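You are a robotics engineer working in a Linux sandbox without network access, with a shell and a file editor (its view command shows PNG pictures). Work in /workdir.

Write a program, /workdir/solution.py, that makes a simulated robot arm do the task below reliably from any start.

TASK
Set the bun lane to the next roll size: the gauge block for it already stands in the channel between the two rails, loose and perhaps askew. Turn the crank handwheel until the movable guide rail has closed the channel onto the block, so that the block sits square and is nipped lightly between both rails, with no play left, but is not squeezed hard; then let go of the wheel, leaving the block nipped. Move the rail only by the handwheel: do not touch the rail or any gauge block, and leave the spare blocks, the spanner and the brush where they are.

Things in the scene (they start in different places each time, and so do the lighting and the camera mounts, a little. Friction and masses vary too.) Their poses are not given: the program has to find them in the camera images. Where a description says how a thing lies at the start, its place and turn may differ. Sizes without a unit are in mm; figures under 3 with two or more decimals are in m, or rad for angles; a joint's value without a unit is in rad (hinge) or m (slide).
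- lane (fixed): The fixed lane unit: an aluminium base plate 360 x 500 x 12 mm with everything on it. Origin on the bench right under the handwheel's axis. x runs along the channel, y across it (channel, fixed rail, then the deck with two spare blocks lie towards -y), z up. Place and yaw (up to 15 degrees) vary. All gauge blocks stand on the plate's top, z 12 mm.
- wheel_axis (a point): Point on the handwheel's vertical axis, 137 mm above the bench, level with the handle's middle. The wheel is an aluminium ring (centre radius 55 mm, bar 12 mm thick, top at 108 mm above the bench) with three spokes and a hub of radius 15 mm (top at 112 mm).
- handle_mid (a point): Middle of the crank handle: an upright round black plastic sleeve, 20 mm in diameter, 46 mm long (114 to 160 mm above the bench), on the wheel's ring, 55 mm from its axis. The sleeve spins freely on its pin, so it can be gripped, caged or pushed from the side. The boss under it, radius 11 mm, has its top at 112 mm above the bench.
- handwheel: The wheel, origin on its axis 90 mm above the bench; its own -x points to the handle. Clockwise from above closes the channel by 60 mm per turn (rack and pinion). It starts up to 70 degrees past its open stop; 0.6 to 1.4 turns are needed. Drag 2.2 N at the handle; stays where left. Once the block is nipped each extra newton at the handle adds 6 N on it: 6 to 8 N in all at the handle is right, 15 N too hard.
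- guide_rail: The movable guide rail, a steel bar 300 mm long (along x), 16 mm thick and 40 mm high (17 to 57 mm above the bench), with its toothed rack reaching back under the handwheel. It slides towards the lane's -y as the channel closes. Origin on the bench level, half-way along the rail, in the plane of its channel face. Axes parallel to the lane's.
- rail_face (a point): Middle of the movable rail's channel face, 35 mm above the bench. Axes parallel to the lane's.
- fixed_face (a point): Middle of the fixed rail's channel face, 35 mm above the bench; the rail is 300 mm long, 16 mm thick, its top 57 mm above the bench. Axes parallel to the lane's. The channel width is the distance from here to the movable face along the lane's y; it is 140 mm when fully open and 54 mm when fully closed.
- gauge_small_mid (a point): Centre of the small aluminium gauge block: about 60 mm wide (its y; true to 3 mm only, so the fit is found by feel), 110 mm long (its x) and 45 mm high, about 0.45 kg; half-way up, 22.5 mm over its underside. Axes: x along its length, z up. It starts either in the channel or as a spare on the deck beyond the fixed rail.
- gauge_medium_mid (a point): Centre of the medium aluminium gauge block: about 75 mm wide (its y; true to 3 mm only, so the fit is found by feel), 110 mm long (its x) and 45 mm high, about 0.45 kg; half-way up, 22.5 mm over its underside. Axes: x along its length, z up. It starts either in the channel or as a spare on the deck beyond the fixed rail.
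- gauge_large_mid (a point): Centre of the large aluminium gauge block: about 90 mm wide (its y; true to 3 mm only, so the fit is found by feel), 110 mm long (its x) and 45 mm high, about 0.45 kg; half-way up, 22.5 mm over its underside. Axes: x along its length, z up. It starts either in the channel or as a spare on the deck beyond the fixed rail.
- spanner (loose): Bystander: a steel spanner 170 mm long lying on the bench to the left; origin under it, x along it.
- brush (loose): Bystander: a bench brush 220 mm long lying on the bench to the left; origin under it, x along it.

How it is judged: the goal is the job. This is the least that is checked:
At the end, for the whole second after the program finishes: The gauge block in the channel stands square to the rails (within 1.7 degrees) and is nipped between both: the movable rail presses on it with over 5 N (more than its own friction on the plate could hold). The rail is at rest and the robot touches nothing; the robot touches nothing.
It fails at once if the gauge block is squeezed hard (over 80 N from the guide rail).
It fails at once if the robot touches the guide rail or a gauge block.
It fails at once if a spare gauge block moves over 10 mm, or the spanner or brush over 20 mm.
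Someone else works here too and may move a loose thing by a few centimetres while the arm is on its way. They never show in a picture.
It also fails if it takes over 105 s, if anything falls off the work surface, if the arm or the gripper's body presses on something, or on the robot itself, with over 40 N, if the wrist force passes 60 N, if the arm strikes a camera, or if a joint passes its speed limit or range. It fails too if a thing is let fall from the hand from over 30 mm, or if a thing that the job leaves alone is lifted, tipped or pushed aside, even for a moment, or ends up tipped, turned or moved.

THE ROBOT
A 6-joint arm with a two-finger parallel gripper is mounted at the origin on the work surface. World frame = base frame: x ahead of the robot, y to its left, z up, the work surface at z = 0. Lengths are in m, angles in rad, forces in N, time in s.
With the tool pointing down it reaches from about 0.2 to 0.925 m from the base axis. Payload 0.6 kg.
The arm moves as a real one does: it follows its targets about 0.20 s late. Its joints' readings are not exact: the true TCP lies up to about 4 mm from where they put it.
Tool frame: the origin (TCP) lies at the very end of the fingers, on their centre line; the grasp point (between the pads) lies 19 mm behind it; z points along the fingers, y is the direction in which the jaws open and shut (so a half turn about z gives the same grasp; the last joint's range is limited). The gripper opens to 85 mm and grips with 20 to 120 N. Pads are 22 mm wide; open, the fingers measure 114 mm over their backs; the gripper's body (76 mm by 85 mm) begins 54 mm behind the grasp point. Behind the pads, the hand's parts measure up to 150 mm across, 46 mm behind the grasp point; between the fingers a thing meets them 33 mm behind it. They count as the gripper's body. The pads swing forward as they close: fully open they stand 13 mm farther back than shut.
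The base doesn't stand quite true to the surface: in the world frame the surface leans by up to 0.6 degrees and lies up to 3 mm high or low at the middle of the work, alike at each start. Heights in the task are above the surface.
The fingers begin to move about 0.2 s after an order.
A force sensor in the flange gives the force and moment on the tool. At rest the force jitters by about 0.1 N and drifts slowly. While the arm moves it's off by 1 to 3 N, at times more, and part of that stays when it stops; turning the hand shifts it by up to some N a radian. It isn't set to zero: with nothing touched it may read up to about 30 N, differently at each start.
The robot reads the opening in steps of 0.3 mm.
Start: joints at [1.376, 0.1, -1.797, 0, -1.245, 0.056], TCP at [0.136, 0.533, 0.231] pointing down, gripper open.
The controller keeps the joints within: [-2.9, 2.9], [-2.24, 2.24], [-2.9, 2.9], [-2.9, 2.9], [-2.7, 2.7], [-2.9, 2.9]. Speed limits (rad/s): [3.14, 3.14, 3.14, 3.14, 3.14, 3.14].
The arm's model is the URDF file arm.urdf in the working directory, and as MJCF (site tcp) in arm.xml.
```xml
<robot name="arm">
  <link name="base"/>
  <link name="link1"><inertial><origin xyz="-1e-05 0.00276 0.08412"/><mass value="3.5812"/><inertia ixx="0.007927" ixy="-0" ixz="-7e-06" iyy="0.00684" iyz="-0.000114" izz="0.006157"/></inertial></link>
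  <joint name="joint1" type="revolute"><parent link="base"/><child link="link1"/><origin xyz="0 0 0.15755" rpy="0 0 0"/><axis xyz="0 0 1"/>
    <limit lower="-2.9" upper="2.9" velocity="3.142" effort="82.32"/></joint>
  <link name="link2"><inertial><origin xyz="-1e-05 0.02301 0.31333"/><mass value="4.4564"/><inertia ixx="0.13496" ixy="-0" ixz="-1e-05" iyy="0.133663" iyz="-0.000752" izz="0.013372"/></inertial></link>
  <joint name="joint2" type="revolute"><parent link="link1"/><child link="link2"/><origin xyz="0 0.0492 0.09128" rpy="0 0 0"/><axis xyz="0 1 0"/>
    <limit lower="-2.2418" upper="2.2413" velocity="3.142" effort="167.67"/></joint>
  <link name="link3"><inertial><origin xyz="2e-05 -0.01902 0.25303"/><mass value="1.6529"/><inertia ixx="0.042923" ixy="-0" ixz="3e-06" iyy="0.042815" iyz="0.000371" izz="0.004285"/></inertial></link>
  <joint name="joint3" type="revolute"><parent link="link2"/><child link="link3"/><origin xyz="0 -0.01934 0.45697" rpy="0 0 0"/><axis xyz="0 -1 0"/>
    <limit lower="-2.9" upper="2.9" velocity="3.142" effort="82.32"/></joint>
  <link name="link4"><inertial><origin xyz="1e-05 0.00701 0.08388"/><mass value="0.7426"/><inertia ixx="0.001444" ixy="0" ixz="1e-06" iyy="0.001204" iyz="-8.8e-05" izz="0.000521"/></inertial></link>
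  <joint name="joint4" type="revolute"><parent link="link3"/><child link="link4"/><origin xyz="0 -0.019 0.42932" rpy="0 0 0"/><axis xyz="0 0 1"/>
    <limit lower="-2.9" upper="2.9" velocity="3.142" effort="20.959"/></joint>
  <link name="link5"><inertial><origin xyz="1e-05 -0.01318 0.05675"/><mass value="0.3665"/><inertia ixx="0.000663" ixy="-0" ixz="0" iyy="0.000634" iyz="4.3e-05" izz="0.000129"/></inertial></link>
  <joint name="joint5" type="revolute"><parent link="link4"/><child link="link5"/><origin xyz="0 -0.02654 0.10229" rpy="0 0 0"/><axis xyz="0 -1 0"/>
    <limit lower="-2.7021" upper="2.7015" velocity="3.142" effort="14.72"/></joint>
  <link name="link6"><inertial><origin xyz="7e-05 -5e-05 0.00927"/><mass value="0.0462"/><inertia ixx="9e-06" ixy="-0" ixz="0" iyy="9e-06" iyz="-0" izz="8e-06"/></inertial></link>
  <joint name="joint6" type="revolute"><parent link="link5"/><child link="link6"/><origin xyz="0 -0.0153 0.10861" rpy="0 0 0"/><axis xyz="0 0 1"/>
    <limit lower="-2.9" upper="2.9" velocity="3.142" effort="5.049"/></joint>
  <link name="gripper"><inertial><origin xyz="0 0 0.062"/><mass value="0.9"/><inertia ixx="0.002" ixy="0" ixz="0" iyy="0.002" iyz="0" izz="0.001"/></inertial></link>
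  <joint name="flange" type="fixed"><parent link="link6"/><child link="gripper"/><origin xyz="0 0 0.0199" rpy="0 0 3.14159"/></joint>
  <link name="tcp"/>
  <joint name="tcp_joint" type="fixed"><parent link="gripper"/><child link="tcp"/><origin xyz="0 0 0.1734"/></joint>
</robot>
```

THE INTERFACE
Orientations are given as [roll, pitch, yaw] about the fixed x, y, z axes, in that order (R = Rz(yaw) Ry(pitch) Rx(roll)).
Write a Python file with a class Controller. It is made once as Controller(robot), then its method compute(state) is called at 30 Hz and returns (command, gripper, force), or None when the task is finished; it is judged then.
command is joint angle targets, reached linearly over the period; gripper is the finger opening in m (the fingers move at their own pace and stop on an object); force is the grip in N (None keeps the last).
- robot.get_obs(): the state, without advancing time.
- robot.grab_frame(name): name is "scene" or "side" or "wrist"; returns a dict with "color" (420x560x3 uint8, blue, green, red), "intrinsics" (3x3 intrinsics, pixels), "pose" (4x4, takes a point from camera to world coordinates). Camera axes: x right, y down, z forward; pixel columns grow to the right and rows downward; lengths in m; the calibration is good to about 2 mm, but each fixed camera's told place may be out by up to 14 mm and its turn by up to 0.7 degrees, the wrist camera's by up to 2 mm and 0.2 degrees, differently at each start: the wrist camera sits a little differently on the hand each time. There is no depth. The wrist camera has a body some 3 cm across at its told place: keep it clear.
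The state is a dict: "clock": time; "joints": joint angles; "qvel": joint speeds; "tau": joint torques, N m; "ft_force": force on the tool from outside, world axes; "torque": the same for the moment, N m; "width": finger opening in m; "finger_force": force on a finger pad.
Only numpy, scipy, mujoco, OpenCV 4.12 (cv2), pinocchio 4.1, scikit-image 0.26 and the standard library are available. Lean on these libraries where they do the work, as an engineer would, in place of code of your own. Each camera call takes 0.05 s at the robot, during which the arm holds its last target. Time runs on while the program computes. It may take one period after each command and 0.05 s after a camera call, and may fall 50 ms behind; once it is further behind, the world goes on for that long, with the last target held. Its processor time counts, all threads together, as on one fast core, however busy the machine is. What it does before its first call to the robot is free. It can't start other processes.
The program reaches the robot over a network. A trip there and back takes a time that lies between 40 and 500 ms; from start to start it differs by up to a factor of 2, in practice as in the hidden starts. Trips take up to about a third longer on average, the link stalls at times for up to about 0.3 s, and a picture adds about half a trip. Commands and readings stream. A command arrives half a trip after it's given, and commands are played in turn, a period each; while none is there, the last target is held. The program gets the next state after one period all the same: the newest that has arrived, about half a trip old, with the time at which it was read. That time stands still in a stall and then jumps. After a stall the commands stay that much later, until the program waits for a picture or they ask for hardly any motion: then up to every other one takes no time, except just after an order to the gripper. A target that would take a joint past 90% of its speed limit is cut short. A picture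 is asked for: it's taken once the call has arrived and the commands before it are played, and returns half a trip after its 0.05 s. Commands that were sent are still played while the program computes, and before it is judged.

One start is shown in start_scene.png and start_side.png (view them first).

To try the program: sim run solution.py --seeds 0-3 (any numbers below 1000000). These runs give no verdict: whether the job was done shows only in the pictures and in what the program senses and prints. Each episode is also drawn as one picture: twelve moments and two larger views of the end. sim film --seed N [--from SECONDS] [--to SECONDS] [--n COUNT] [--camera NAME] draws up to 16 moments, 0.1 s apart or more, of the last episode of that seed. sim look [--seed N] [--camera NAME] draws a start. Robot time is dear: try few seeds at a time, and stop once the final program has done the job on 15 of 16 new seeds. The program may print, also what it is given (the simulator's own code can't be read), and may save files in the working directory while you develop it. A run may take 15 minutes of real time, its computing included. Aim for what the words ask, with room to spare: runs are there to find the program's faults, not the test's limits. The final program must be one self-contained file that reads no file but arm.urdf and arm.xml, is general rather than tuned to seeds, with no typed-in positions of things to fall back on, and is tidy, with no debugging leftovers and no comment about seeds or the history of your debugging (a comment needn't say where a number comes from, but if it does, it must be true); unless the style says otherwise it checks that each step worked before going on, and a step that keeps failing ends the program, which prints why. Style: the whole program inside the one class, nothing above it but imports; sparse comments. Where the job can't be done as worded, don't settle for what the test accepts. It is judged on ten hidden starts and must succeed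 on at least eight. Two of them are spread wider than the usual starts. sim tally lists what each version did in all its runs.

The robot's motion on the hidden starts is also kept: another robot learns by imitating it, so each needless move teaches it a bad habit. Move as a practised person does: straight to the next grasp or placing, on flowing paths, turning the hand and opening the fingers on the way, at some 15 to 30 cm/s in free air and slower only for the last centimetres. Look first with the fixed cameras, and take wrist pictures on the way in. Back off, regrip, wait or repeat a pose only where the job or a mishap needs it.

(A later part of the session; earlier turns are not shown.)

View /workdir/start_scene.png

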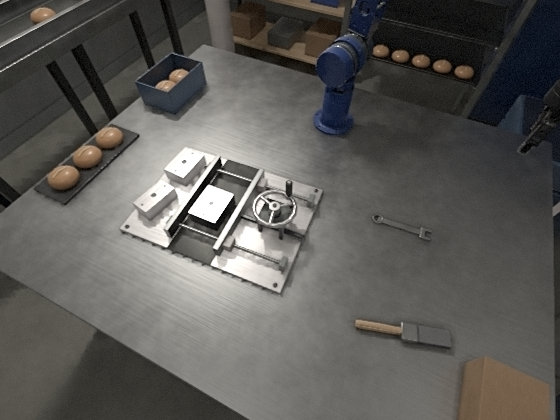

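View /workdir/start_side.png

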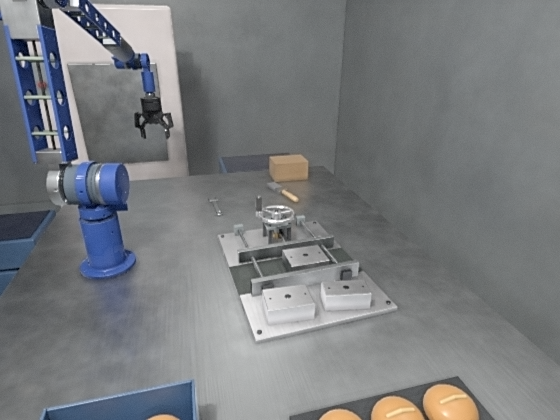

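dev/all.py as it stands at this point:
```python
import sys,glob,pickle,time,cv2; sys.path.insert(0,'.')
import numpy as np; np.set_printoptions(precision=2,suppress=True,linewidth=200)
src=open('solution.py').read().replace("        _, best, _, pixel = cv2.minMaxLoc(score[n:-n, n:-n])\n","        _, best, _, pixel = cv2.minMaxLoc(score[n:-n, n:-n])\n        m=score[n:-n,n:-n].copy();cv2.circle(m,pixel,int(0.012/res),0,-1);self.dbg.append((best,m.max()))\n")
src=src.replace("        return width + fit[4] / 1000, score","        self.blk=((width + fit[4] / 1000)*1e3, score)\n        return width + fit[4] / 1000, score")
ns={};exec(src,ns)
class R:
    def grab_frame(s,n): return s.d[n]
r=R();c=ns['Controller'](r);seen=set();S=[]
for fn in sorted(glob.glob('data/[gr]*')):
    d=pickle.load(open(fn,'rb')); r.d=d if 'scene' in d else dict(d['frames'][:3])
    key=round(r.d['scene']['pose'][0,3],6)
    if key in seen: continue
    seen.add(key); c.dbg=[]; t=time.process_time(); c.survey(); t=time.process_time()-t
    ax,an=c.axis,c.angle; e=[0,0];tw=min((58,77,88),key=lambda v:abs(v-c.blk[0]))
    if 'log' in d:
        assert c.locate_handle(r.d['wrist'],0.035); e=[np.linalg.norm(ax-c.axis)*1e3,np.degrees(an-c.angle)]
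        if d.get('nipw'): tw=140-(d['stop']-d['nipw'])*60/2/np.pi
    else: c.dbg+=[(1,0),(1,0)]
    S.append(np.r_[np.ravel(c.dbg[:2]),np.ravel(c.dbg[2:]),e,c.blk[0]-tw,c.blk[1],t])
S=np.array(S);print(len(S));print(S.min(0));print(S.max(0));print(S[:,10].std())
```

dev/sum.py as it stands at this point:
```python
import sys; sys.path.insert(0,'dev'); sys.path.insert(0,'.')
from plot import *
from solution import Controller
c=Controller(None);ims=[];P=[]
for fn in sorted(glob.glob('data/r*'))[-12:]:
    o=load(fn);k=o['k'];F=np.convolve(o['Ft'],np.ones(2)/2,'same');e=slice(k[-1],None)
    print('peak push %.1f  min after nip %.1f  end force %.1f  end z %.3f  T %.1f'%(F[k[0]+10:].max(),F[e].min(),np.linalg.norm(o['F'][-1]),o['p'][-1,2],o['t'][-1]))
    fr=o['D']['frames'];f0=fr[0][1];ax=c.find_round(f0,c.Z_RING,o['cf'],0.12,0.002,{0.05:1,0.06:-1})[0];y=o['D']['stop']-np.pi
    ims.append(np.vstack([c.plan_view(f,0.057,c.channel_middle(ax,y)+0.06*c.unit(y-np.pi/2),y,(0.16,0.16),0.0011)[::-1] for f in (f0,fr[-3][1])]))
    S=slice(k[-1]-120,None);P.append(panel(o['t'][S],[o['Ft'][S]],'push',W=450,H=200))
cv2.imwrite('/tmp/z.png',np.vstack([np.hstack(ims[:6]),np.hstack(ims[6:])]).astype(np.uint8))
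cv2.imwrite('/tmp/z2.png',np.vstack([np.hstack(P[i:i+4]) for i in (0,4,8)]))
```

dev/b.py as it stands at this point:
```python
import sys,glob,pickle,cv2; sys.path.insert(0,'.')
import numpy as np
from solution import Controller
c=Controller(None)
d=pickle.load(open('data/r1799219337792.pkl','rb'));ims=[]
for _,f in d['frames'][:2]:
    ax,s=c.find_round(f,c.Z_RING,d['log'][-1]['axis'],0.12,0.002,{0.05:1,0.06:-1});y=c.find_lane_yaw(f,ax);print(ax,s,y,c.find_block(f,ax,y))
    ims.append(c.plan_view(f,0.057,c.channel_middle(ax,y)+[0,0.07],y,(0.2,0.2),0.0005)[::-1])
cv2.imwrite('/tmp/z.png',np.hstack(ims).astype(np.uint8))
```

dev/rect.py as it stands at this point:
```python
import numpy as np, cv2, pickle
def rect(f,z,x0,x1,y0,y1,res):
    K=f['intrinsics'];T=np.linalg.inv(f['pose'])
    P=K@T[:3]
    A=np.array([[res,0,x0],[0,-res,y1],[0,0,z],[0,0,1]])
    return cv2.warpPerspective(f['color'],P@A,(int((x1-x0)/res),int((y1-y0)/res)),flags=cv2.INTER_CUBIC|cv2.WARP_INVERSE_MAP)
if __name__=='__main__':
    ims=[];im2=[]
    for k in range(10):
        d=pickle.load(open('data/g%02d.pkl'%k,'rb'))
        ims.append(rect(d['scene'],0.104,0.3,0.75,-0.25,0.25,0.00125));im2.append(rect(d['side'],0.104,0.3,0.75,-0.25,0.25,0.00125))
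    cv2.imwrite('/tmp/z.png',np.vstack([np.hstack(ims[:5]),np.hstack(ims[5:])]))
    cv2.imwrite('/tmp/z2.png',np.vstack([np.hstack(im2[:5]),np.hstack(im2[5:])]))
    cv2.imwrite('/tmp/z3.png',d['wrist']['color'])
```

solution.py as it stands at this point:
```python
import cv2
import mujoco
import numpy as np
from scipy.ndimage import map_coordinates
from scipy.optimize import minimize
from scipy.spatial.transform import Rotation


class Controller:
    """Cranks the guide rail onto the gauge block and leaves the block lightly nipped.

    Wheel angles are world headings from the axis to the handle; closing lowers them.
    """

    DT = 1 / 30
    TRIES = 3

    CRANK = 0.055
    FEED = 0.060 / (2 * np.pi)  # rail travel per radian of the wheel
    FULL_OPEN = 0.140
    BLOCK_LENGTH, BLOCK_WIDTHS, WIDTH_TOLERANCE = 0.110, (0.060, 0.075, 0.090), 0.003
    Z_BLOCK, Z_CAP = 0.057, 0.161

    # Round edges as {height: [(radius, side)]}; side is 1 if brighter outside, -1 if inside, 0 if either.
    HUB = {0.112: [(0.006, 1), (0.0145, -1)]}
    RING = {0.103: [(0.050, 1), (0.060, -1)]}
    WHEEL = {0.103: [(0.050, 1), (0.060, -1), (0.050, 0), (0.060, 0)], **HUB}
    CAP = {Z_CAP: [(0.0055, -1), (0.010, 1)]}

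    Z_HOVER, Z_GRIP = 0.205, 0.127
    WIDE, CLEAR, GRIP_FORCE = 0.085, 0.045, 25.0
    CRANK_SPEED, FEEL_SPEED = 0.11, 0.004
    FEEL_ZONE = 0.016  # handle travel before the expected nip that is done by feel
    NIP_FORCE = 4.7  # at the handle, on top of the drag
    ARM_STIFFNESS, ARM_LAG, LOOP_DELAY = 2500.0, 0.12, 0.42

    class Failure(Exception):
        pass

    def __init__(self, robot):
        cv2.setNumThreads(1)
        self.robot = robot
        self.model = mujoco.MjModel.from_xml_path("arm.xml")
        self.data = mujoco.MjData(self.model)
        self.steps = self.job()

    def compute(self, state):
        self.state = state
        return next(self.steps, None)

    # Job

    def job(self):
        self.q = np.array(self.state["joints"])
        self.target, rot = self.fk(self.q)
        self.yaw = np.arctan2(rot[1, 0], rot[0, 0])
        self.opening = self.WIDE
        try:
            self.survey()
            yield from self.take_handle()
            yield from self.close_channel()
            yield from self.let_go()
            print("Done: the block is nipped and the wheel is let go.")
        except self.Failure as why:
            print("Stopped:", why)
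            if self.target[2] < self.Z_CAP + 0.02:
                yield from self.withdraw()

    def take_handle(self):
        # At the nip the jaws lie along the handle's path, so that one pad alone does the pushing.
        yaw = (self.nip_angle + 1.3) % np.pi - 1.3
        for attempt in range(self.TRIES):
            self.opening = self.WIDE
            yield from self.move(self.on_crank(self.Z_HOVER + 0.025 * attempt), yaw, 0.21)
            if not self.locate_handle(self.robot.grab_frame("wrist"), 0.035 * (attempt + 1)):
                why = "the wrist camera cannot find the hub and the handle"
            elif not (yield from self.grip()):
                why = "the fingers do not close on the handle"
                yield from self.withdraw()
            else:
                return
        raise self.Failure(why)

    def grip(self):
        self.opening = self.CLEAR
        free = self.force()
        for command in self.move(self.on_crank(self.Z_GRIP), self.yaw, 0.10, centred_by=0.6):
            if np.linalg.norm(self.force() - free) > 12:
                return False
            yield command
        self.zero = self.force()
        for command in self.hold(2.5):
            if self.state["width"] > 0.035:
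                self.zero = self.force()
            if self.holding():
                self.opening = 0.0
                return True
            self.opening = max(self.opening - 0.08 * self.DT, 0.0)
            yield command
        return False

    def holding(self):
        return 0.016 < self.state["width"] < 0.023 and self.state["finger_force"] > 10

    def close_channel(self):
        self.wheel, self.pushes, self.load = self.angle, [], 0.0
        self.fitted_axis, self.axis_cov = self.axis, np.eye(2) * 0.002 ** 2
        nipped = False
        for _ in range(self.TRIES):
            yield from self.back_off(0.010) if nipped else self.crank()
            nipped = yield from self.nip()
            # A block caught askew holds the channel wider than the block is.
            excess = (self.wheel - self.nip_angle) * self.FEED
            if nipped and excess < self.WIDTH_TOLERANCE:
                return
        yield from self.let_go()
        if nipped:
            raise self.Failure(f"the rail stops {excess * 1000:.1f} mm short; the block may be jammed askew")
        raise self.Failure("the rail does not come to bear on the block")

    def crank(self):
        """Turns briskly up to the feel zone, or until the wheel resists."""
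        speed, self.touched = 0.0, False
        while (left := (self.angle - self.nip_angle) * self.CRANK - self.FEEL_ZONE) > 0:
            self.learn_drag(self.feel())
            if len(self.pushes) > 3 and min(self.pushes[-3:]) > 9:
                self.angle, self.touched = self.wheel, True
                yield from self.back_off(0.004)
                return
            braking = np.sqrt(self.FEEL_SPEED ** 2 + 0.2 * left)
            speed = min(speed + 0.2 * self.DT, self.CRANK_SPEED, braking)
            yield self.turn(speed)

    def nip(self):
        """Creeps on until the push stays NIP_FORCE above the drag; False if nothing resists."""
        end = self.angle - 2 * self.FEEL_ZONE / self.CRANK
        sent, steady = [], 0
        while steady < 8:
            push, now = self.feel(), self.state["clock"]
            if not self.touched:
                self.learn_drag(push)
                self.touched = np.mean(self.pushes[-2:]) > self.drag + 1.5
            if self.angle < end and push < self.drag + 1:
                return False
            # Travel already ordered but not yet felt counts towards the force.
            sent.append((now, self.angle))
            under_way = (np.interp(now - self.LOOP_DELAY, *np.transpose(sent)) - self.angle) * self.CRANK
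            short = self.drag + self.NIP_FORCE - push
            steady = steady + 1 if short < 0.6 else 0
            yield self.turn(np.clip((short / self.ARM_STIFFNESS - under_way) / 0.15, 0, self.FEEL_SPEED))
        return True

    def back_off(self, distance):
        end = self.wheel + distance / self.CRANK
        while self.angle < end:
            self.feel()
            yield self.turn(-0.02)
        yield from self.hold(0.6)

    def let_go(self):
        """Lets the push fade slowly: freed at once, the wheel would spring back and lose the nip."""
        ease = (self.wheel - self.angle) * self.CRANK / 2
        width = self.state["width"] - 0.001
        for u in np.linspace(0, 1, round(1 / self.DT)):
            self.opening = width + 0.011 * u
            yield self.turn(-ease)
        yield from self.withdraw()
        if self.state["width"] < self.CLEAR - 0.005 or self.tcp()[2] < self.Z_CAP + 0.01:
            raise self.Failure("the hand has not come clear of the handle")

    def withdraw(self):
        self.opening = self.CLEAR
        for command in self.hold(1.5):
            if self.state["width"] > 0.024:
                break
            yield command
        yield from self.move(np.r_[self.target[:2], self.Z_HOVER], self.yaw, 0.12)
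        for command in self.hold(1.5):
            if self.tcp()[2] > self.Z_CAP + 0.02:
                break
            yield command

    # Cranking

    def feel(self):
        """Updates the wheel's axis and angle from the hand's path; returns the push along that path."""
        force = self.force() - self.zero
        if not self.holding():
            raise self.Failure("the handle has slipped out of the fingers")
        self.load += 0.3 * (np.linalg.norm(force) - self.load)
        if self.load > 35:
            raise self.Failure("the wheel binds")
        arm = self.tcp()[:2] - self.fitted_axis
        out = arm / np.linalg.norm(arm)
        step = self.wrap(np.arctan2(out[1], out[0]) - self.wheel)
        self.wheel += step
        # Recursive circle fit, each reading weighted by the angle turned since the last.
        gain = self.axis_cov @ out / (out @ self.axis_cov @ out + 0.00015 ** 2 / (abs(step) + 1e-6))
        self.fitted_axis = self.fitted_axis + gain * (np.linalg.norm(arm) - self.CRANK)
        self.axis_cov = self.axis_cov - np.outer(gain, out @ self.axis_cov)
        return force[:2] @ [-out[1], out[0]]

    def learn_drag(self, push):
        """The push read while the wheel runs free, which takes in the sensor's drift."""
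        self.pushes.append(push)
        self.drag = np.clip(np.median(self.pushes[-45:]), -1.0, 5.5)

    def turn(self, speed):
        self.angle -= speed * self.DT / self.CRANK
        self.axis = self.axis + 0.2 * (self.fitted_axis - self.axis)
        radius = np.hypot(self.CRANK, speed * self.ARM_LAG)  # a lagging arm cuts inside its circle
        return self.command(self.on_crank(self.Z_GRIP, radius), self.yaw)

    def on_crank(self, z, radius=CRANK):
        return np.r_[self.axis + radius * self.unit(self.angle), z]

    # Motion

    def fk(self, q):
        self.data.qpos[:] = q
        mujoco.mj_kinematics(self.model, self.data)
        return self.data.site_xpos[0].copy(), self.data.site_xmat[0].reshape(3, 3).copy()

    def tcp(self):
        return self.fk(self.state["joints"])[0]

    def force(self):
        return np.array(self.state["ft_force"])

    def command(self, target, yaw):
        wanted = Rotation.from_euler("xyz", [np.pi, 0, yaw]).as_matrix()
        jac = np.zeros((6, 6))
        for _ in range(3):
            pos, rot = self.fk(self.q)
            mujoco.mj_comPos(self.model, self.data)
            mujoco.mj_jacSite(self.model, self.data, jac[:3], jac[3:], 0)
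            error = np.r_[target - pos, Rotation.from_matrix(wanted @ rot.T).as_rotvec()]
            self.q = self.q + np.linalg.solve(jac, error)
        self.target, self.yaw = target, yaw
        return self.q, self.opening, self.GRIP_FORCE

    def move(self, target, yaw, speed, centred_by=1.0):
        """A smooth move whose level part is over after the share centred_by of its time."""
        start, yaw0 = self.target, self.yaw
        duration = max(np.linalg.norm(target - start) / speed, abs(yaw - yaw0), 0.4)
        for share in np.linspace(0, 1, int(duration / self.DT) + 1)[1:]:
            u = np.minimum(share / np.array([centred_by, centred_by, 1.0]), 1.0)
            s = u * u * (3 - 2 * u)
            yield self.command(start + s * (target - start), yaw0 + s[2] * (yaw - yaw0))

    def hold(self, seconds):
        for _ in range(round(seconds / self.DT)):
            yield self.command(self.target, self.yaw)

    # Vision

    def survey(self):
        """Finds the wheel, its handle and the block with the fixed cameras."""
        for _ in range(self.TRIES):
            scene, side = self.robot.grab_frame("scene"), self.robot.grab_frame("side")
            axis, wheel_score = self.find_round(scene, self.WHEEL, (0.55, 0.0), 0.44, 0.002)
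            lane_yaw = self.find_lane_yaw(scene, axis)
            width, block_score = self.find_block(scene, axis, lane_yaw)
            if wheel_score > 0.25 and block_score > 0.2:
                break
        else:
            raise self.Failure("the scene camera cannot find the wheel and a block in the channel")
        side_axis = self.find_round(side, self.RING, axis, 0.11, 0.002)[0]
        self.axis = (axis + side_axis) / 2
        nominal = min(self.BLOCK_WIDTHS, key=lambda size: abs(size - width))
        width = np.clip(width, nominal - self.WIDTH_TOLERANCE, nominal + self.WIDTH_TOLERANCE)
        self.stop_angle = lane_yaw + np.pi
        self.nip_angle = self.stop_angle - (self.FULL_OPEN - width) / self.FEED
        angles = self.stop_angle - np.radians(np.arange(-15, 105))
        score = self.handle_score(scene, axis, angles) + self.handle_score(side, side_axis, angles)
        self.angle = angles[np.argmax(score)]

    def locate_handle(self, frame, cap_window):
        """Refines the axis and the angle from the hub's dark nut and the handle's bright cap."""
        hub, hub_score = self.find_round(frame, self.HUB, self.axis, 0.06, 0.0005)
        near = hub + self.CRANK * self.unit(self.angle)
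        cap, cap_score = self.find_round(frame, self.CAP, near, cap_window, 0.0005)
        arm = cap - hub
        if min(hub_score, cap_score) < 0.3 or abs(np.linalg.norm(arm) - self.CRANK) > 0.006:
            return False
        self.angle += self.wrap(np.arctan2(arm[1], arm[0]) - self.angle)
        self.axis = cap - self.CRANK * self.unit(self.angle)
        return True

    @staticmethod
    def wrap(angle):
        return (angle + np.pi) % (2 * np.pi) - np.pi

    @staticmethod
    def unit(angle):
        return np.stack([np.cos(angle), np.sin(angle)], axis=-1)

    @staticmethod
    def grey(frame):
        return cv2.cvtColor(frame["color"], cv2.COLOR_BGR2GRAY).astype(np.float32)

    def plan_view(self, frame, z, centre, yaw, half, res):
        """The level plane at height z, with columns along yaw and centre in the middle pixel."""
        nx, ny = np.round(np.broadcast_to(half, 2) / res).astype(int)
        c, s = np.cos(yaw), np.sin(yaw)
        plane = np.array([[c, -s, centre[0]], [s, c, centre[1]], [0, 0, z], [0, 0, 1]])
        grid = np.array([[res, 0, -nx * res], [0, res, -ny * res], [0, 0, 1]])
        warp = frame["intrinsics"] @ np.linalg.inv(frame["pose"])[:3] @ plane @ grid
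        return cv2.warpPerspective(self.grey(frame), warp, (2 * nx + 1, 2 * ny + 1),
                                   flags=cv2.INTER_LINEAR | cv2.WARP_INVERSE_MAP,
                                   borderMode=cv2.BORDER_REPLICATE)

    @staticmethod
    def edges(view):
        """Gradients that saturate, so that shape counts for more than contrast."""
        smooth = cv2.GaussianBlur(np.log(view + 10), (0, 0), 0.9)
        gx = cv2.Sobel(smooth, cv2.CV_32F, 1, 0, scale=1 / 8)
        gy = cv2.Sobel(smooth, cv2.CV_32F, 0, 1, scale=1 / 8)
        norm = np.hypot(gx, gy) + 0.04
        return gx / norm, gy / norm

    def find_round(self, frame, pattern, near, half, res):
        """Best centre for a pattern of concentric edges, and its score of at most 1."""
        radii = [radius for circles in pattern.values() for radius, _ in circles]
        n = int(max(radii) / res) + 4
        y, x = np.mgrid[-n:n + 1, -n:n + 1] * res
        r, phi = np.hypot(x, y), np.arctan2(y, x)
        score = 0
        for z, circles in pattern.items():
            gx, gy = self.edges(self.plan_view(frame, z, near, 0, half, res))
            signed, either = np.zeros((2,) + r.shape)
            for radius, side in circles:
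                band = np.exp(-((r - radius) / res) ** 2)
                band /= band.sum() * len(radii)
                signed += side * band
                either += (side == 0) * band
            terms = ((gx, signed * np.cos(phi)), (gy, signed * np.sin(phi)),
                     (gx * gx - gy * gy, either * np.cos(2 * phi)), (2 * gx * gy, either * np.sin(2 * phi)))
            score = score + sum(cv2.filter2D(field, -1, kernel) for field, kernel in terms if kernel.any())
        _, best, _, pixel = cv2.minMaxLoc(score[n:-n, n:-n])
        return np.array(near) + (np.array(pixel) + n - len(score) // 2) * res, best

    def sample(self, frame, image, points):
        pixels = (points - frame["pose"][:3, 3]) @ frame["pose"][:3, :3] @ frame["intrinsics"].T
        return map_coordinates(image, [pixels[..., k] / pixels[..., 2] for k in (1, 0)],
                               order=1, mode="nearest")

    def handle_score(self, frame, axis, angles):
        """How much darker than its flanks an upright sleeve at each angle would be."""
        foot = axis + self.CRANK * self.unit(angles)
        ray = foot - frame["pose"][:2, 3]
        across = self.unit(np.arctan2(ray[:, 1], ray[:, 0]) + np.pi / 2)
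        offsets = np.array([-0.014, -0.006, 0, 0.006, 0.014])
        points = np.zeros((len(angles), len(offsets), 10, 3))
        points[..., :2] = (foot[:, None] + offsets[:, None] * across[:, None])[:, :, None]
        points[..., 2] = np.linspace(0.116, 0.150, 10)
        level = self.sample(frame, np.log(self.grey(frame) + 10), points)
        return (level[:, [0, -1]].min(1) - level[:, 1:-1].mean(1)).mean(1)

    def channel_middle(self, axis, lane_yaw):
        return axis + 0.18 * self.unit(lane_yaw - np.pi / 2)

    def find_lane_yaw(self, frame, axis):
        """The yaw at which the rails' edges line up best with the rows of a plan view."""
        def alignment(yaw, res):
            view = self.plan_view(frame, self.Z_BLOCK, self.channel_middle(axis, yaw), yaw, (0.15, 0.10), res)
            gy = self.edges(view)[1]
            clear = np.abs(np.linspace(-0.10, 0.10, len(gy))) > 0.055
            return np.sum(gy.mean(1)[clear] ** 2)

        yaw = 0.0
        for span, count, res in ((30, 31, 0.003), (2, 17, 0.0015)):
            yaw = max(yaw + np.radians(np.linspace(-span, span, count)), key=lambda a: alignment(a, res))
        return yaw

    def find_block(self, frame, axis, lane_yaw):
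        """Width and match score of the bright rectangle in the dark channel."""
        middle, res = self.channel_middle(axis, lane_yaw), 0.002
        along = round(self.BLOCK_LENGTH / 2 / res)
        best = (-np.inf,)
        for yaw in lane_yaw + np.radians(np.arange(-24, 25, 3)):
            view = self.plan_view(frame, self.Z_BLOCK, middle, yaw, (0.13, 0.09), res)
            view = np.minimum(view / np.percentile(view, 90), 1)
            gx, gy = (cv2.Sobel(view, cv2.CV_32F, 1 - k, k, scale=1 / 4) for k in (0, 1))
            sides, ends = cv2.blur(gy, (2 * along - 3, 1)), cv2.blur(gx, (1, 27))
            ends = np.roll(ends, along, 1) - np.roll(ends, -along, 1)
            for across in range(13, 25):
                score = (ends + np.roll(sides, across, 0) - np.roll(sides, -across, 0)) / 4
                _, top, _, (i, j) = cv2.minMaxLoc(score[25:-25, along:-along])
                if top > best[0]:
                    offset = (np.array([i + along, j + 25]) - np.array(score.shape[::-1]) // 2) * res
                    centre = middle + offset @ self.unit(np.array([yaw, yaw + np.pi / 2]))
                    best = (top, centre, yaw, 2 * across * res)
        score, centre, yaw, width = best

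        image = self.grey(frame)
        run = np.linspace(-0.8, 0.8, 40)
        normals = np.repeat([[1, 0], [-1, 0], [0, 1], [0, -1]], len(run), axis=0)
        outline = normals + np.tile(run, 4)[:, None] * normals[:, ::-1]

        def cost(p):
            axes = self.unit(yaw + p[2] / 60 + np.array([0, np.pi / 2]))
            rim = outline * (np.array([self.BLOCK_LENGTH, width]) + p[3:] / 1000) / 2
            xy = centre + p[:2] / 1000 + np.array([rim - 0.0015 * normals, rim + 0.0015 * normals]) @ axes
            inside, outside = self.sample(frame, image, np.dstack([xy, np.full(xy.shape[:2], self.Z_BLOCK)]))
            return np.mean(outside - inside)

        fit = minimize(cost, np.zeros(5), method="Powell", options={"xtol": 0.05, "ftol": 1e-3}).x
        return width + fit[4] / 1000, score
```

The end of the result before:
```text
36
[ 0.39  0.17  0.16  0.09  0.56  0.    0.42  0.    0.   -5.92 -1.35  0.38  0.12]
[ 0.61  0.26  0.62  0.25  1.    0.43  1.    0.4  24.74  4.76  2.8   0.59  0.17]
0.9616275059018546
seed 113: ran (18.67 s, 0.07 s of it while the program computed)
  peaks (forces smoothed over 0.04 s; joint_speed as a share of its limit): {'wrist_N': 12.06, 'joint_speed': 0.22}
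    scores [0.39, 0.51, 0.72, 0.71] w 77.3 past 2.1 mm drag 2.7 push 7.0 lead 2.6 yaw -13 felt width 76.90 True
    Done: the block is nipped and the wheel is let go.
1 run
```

```bash
cd /workdir; sed -i 's/self.RING, axis, 0.11, 0.002/self.RING, axis, 0.14, 0.002/' solution.py; python3 dev/all.py
```

```text
36
[ 0.39  0.17  0.29  0.13  0.56  0.    0.42  0.    0.   -5.92 -1.35  0.38  0.11]
[ 0.61  0.26  0.62  0.27  1.    0.43  1.    0.4  24.74  4.76  2.8   0.59  0.18]
0.9616275059018546
```

```bash
cd /workdir; sim run dev/logged.py --seeds 200-211 | grep -v -e drawn -e printed -e pkl; sed -i 's/c.find_round(f0,c.Z_RING,o\[.cf.\],0.12,0.002,{0.05:1,0.06:-1})/c.find_round(f0,c.WHEEL,o["cf"],0.12,0.002)/' dev/sum.py; python3 dev/sum.py; sim run solution.py --seeds 212-215; python3 -c "
import cv2,glob,numpy as np
cv2.imwrite('/tmp/z3.png',np.vstack([np.hstack([cv2.resize(cv2.imread(glob.glob('pics/film_*_%d.png'%s)[0]),None,fx=.75,fy=.75) for s in r]) for r in ((212,213),(214,215))]))"
```

View /tmp/z.png

View /tmp/z3.png

```text
seed 200: ran (20.91 s, 0.07 s of it while the program computed)
  peaks (forces smoothed over 0.04 s; joint_speed as a share of its limit): {'wrist_N': 12.05, 'joint_speed': 0.22}
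    scores [0.41, 0.48, 0.68, 0.53] w 89.2 past 6.8 mm drag 3.2 push 8.7 lead 2.8 yaw 62 felt width 88.02 True
    Done: the block is nipped and the wheel is let go.
seed 201: ran (22.52 s, 0.06 s of it while the program computed)
  peaks (forces smoothed over 0.04 s; joint_speed as a share of its limit): {'wrist_N': 15.68, 'joint_speed': 0.24}
    scores [0.5, 0.48, 0.69, 0.48] w 59.4 past 7.8 mm drag 2.2 push 6.7 lead 2.7 yaw 59 felt width 58.04 True
    Done: the block is nipped and the wheel is let go.
seed 202: ran (21.59 s, 0.09 s of it while the program computed)
  peaks (forces smoothed over 0.04 s; joint_speed as a share of its limit): {'wrist_N': 12.9, 'joint_speed': 0.21}
    scores [0.57, 0.55, 0.72, 0.56] w 78.0 past 6.4 mm drag 2.9 push 7.4 lead 3.6 yaw -6 felt width 76.89 True
    Done: the block is nipped and the wheel is let go.
seed 203: ran (20.17 s, 0.06 s of it while the program computed)
  peaks (forces smoothed over 0.04 s; joint_speed as a share of its limit): {'wrist_N': 12.94, 'joint_speed': 0.2}
    scores [0.51, 0.32, 0.64, 0.54] w 77.3 past 1.9 mm drag 2.6 push 6.8 lead 3.5 yaw -24 felt width 76.97 True
    Done: the block is nipped and the wheel is let go.
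seed 204: ran (19.74 s, 0.07 s of it while the program computed)
  peaks (forces smoothed over 0.04 s; joint_speed as a share of its limit): {'wrist_N': 13.27, 'joint_speed': 0.2}
    scores [0.49, 0.51, 0.68, 0.59] w 57.2 past -5.2 mm drag 2.7 push 7.2 lead 4.8 yaw 35 felt width 58.06 True
    Done: the block is nipped and the wheel is let go.
seed 205: ran (23.42 s, 0.1 s of it while the program computed)
  peaks (forces smoothed over 0.04 s; joint_speed as a share of its limit): {'wrist_N': 14.41, 'joint_speed': 0.19}
    scores [0.57, 0.49, 0.69, 0.66] w 58.9 past 5.9 mm drag 2.9 push 7.0 lead 5.7 yaw 45 felt width 57.90 True
    Done: the block is nipped and the wheel is let go.
seed 206: ran (4.16 s, 0.22 s of it while the program computed)
  peaks (forces smoothed over 0.04 s; joint_speed as a share of its limit): {'wrist_N': 0.02, 'joint_speed': 0.0}
    Stopped: the scene camera cannot find the wheel and a block in the channel
seed 207: ran (21.27 s, 0.07 s of it while the program computed)
  peaks (forces smoothed over 0.04 s; joint_speed as a share of its limit): {'wrist_N': 15.82, 'joint_speed': 0.23}
    scores [0.55, 0.32, 0.7, 0.65] w 58.6 past 2.8 mm drag 2.9 push 7.5 lead 3.8 yaw 53 felt width 58.07 True
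    Done: the block is nipped and the wheel is let go.
seed 208: ran (19.78 s, 0.07 s of it while the program computed)
  peaks (forces smoothed over 0.04 s; joint_speed as a share of its limit): {'wrist_N': 10.33, 'joint_speed': 0.2}
    scores [0.51, 0.32, 0.63, 0.44] w 88.3 past 1.4 mm drag 2.8 push 7.3 lead 3.0 yaw 51 felt width 88.02 True
    Done: the block is nipped and the wheel is let go.
seed 209: ran (23.12 s, 0.1 s of it while the program computed)
  peaks (forces smoothed over 0.04 s; joint_speed as a share of its limit): {'wrist_N': 13.04, 'joint_speed': 0.21}
    scores [0.54, 0.53, 0.66, 0.61] w 58.9 past 5.3 mm drag 2.2 push 6.6 lead 4.7 yaw 39 felt width 57.93 True
    Done: the block is nipped and the wheel is let go.
seed 210: ran (16.38 s, 0.07 s of it while the program computed)
  peaks (forces smoothed over 0.04 s; joint_speed as a share of its limit): {'wrist_N': 11.55, 'joint_speed': 0.23}
    scores [0.52, 0.49, 0.67, 0.57] w 87.1 past -5.1 mm drag 2.4 push 7.1 lead 2.3 yaw 46 felt width 87.94 True
    Done: the block is nipped and the wheel is let go.
seed 211: ran (21.28 s, 0.09 s of it while the program computed)
  peaks (forces smoothed over 0.04 s; joint_speed as a share of its limit): {'wrist_N': 15.75, 'joint_speed': 0.22}
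    scores [0.47, 0.51, 0.53, 0.58] w 58.6 past 3.4 mm drag 2.4 push 6.8 lead 4.0 yaw 56 felt width 58.04 True
    Done: the block is nipped and the wheel is let go.
12 run
peak push 7.6  min after nip -0.3  end force 0.2  end z 0.183  T 19.4
peak push 8.6  min after nip -0.0  end force 1.6  end z 0.182  T 18.5
peak push 7.0  min after nip -1.2  end force 0.5  end z 0.185  T 20.4
peak push 7.2  min after nip -0.9  end force 0.6  end z 0.185  T 18.0
seed 212: ran (18.47 s)
  peaks (forces smoothed over 0.04 s; joint_speed as a share of its limit): {'wrist_N': 11.38, 'joint_speed': 0.23}
  printed:
    Done: the block is nipped and the wheel is let go.
seed 213: ran (16.99 s, 0.08 s of it while the program computed)
  peaks (forces smoothed over 0.04 s; joint_speed as a share of its limit): {'wrist_N': 12.17, 'joint_speed': 0.21}
  printed:
    Done: the block is nipped and the wheel is let go.
seed 214: ran (20.0 s, 0.12 s of it while the program computed)
  peaks (forces smoothed over 0.04 s; joint_speed as a share of its limit): {'wrist_N': 13.42, 'joint_speed': 0.22}
  printed:
    Done: the block is nipped and the wheel is let go.
seed 215: ran (17.59 s, 0.15 s of it while the program computed)
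  peaks (forces smoothed over 0.04 s; joint_speed as a share of its limit): {'wrist_N': 12.17, 'joint_speed': 0.21}
  printed:
    Done: the block is nipped and the wheel is let go.
seed 212 drawn, picture: /workdir/pics/film_65_212.png
seed 213 drawn, picture: /workdir/pics/film_65_213.png
seed 214 drawn, picture: /workdir/pics/film_65_214.png
seed 215 drawn, picture: /workdir/pics/film_65_215.png
4 run
Traceback (most recent call last):
  File "/workdir/dev/sum.py", line 6, in <module>
    o=load(fn);k=o['k'];F=np.convolve(o['Ft'],np.ones(2)/2,'same');e=slice(k[-1],None)
  File "/workdir/dev/plot.py", line 18, in load
    d=o['p'][:,:2]-a[:2]; o['r']=np.linalg.norm(d,axis=1); e=d/o['r'][:,None]; o['th']=np.unwrap(np.arctan2(e[:,1],e[:,0])); o['th']-=o['th'][k[0]]-o['th'][k[0]]%(2*np.pi)
                                                                                                                                              ~^^^
IndexError: index 0 is out of bounds for axis 0 with size 0
```

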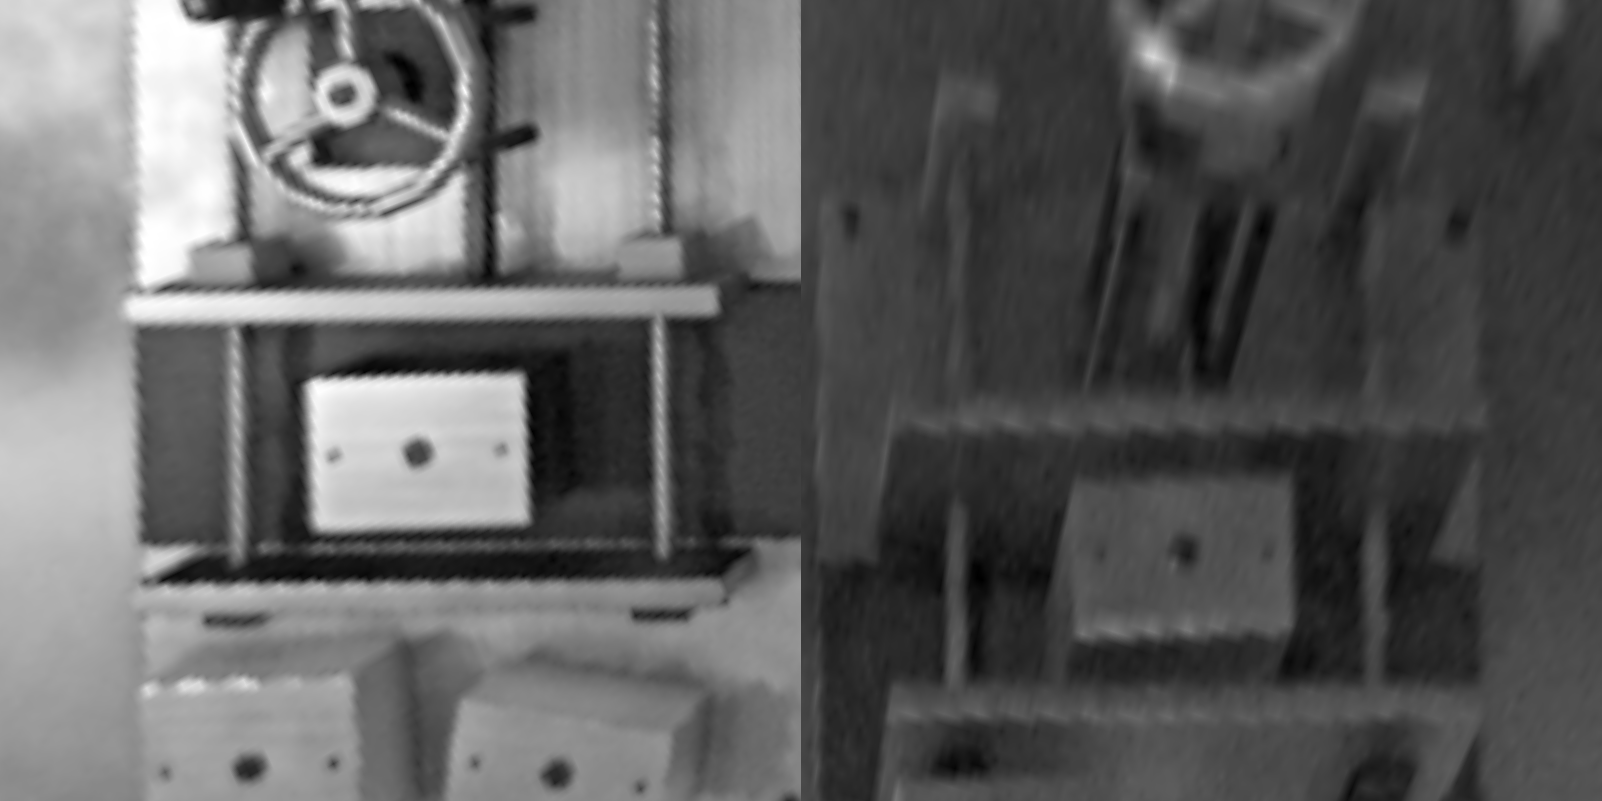

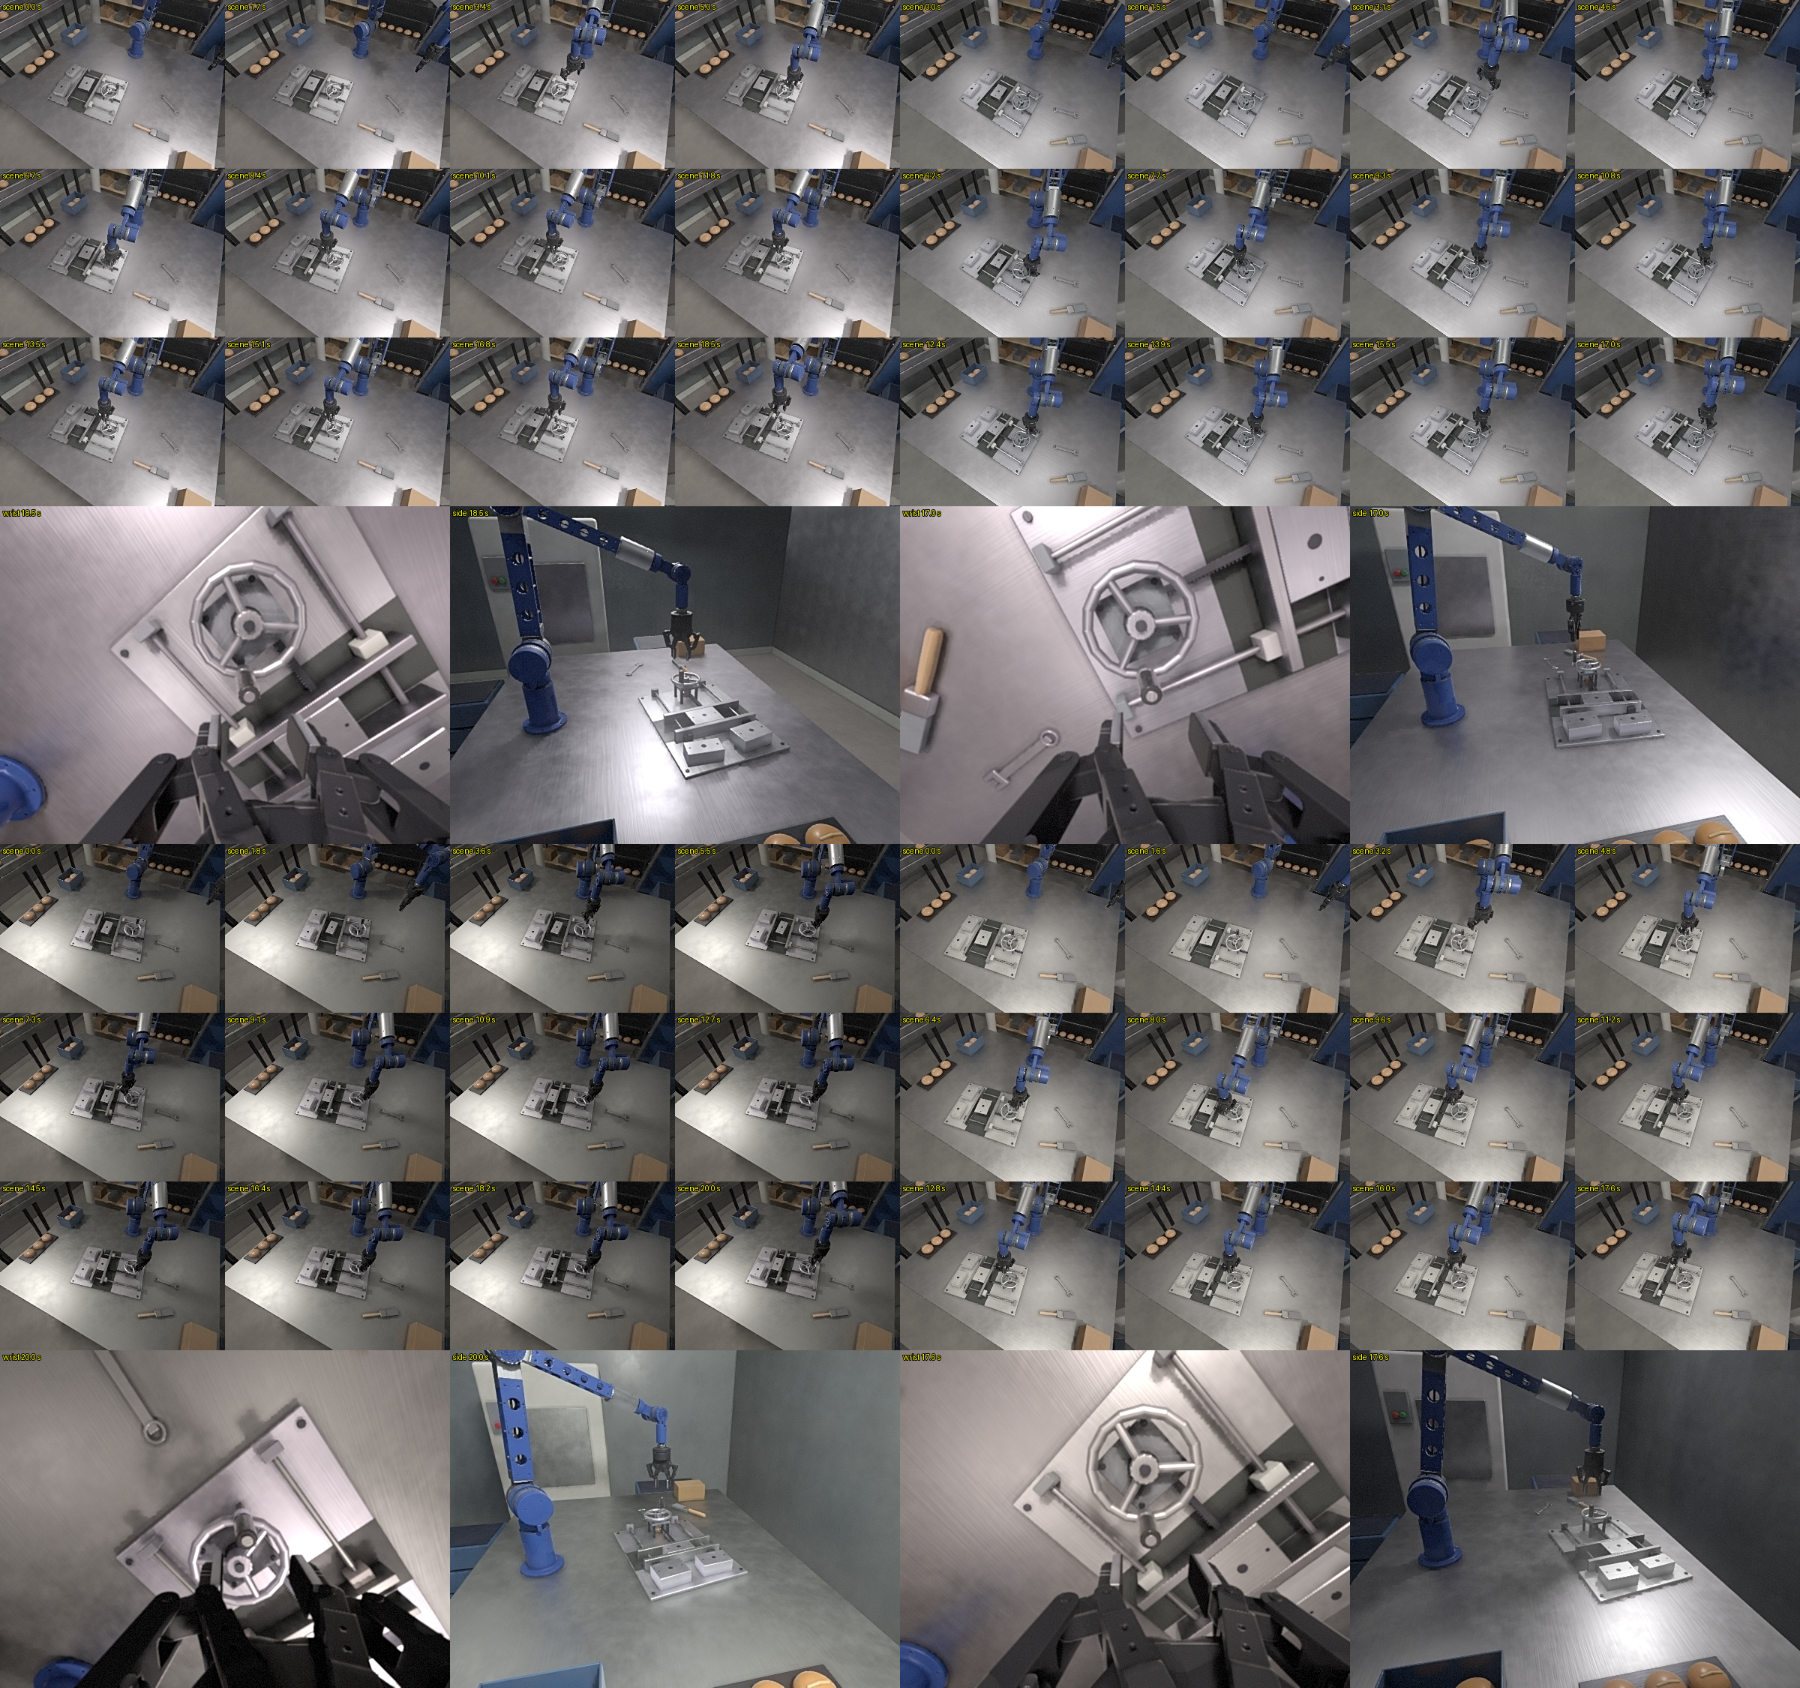

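```bash
cd /workdir; cat > dev/b.py <<'E'
import sys,glob,pickle,cv2; sys.path.insert(0,'.')
import numpy as np
from solution import Controller
c=Controller(None)
for fn in sorted(glob.glob('data/r*'))[-12:]:
    d=pickle.load(open(fn,'rb'))
    if len(d['log'])<5: break
print(fn);ims=[]
for _,f in d['frames'][:2]:
  for P in (c.WHEEL,c.RING):
    ax,s=c.find_round(f,P,(0.55,0),0.44,0.002);y=c.find_lane_yaw(f,ax);print(ax,s,y,c.find_block(f,ax,y))
  ims.append(np.vstack([cv2.resize(f['color'],(801,600)),cv2.cvtColor(c.plan_view(f,0.103,(0.53,0.02),0,0.28,0.0007)[::-1].astype(np.uint8),cv2.COLOR_GRAY2BGR)]))
cv2.imwrite('/tmp/z.png',np.hstack(ims))
E
python3 dev/b.py
```

View /tmp/z.png

```text
data/r1799219594995.pkl
[ 0.55 -0.03] 0.5499584674835205 -0.10035643198967395 (np.float64(0.05811269457252063), 0.18787649273872375)
[ 0.548 -0.03 ] 0.5182758569717407 -0.10035643198967395 (np.float64(0.05809818592177838), 0.1868247389793396)
[ 0.562 -0.032] 0.35981476306915283 -0.08290313946973066 (np.float64(0.09797916397273254), 0.11959680914878845)
[ 0.562 -0.03 ] 0.5368674993515015 -0.08290313946973066 (np.float64(0.06957518736414905), 0.11454159021377563)
```

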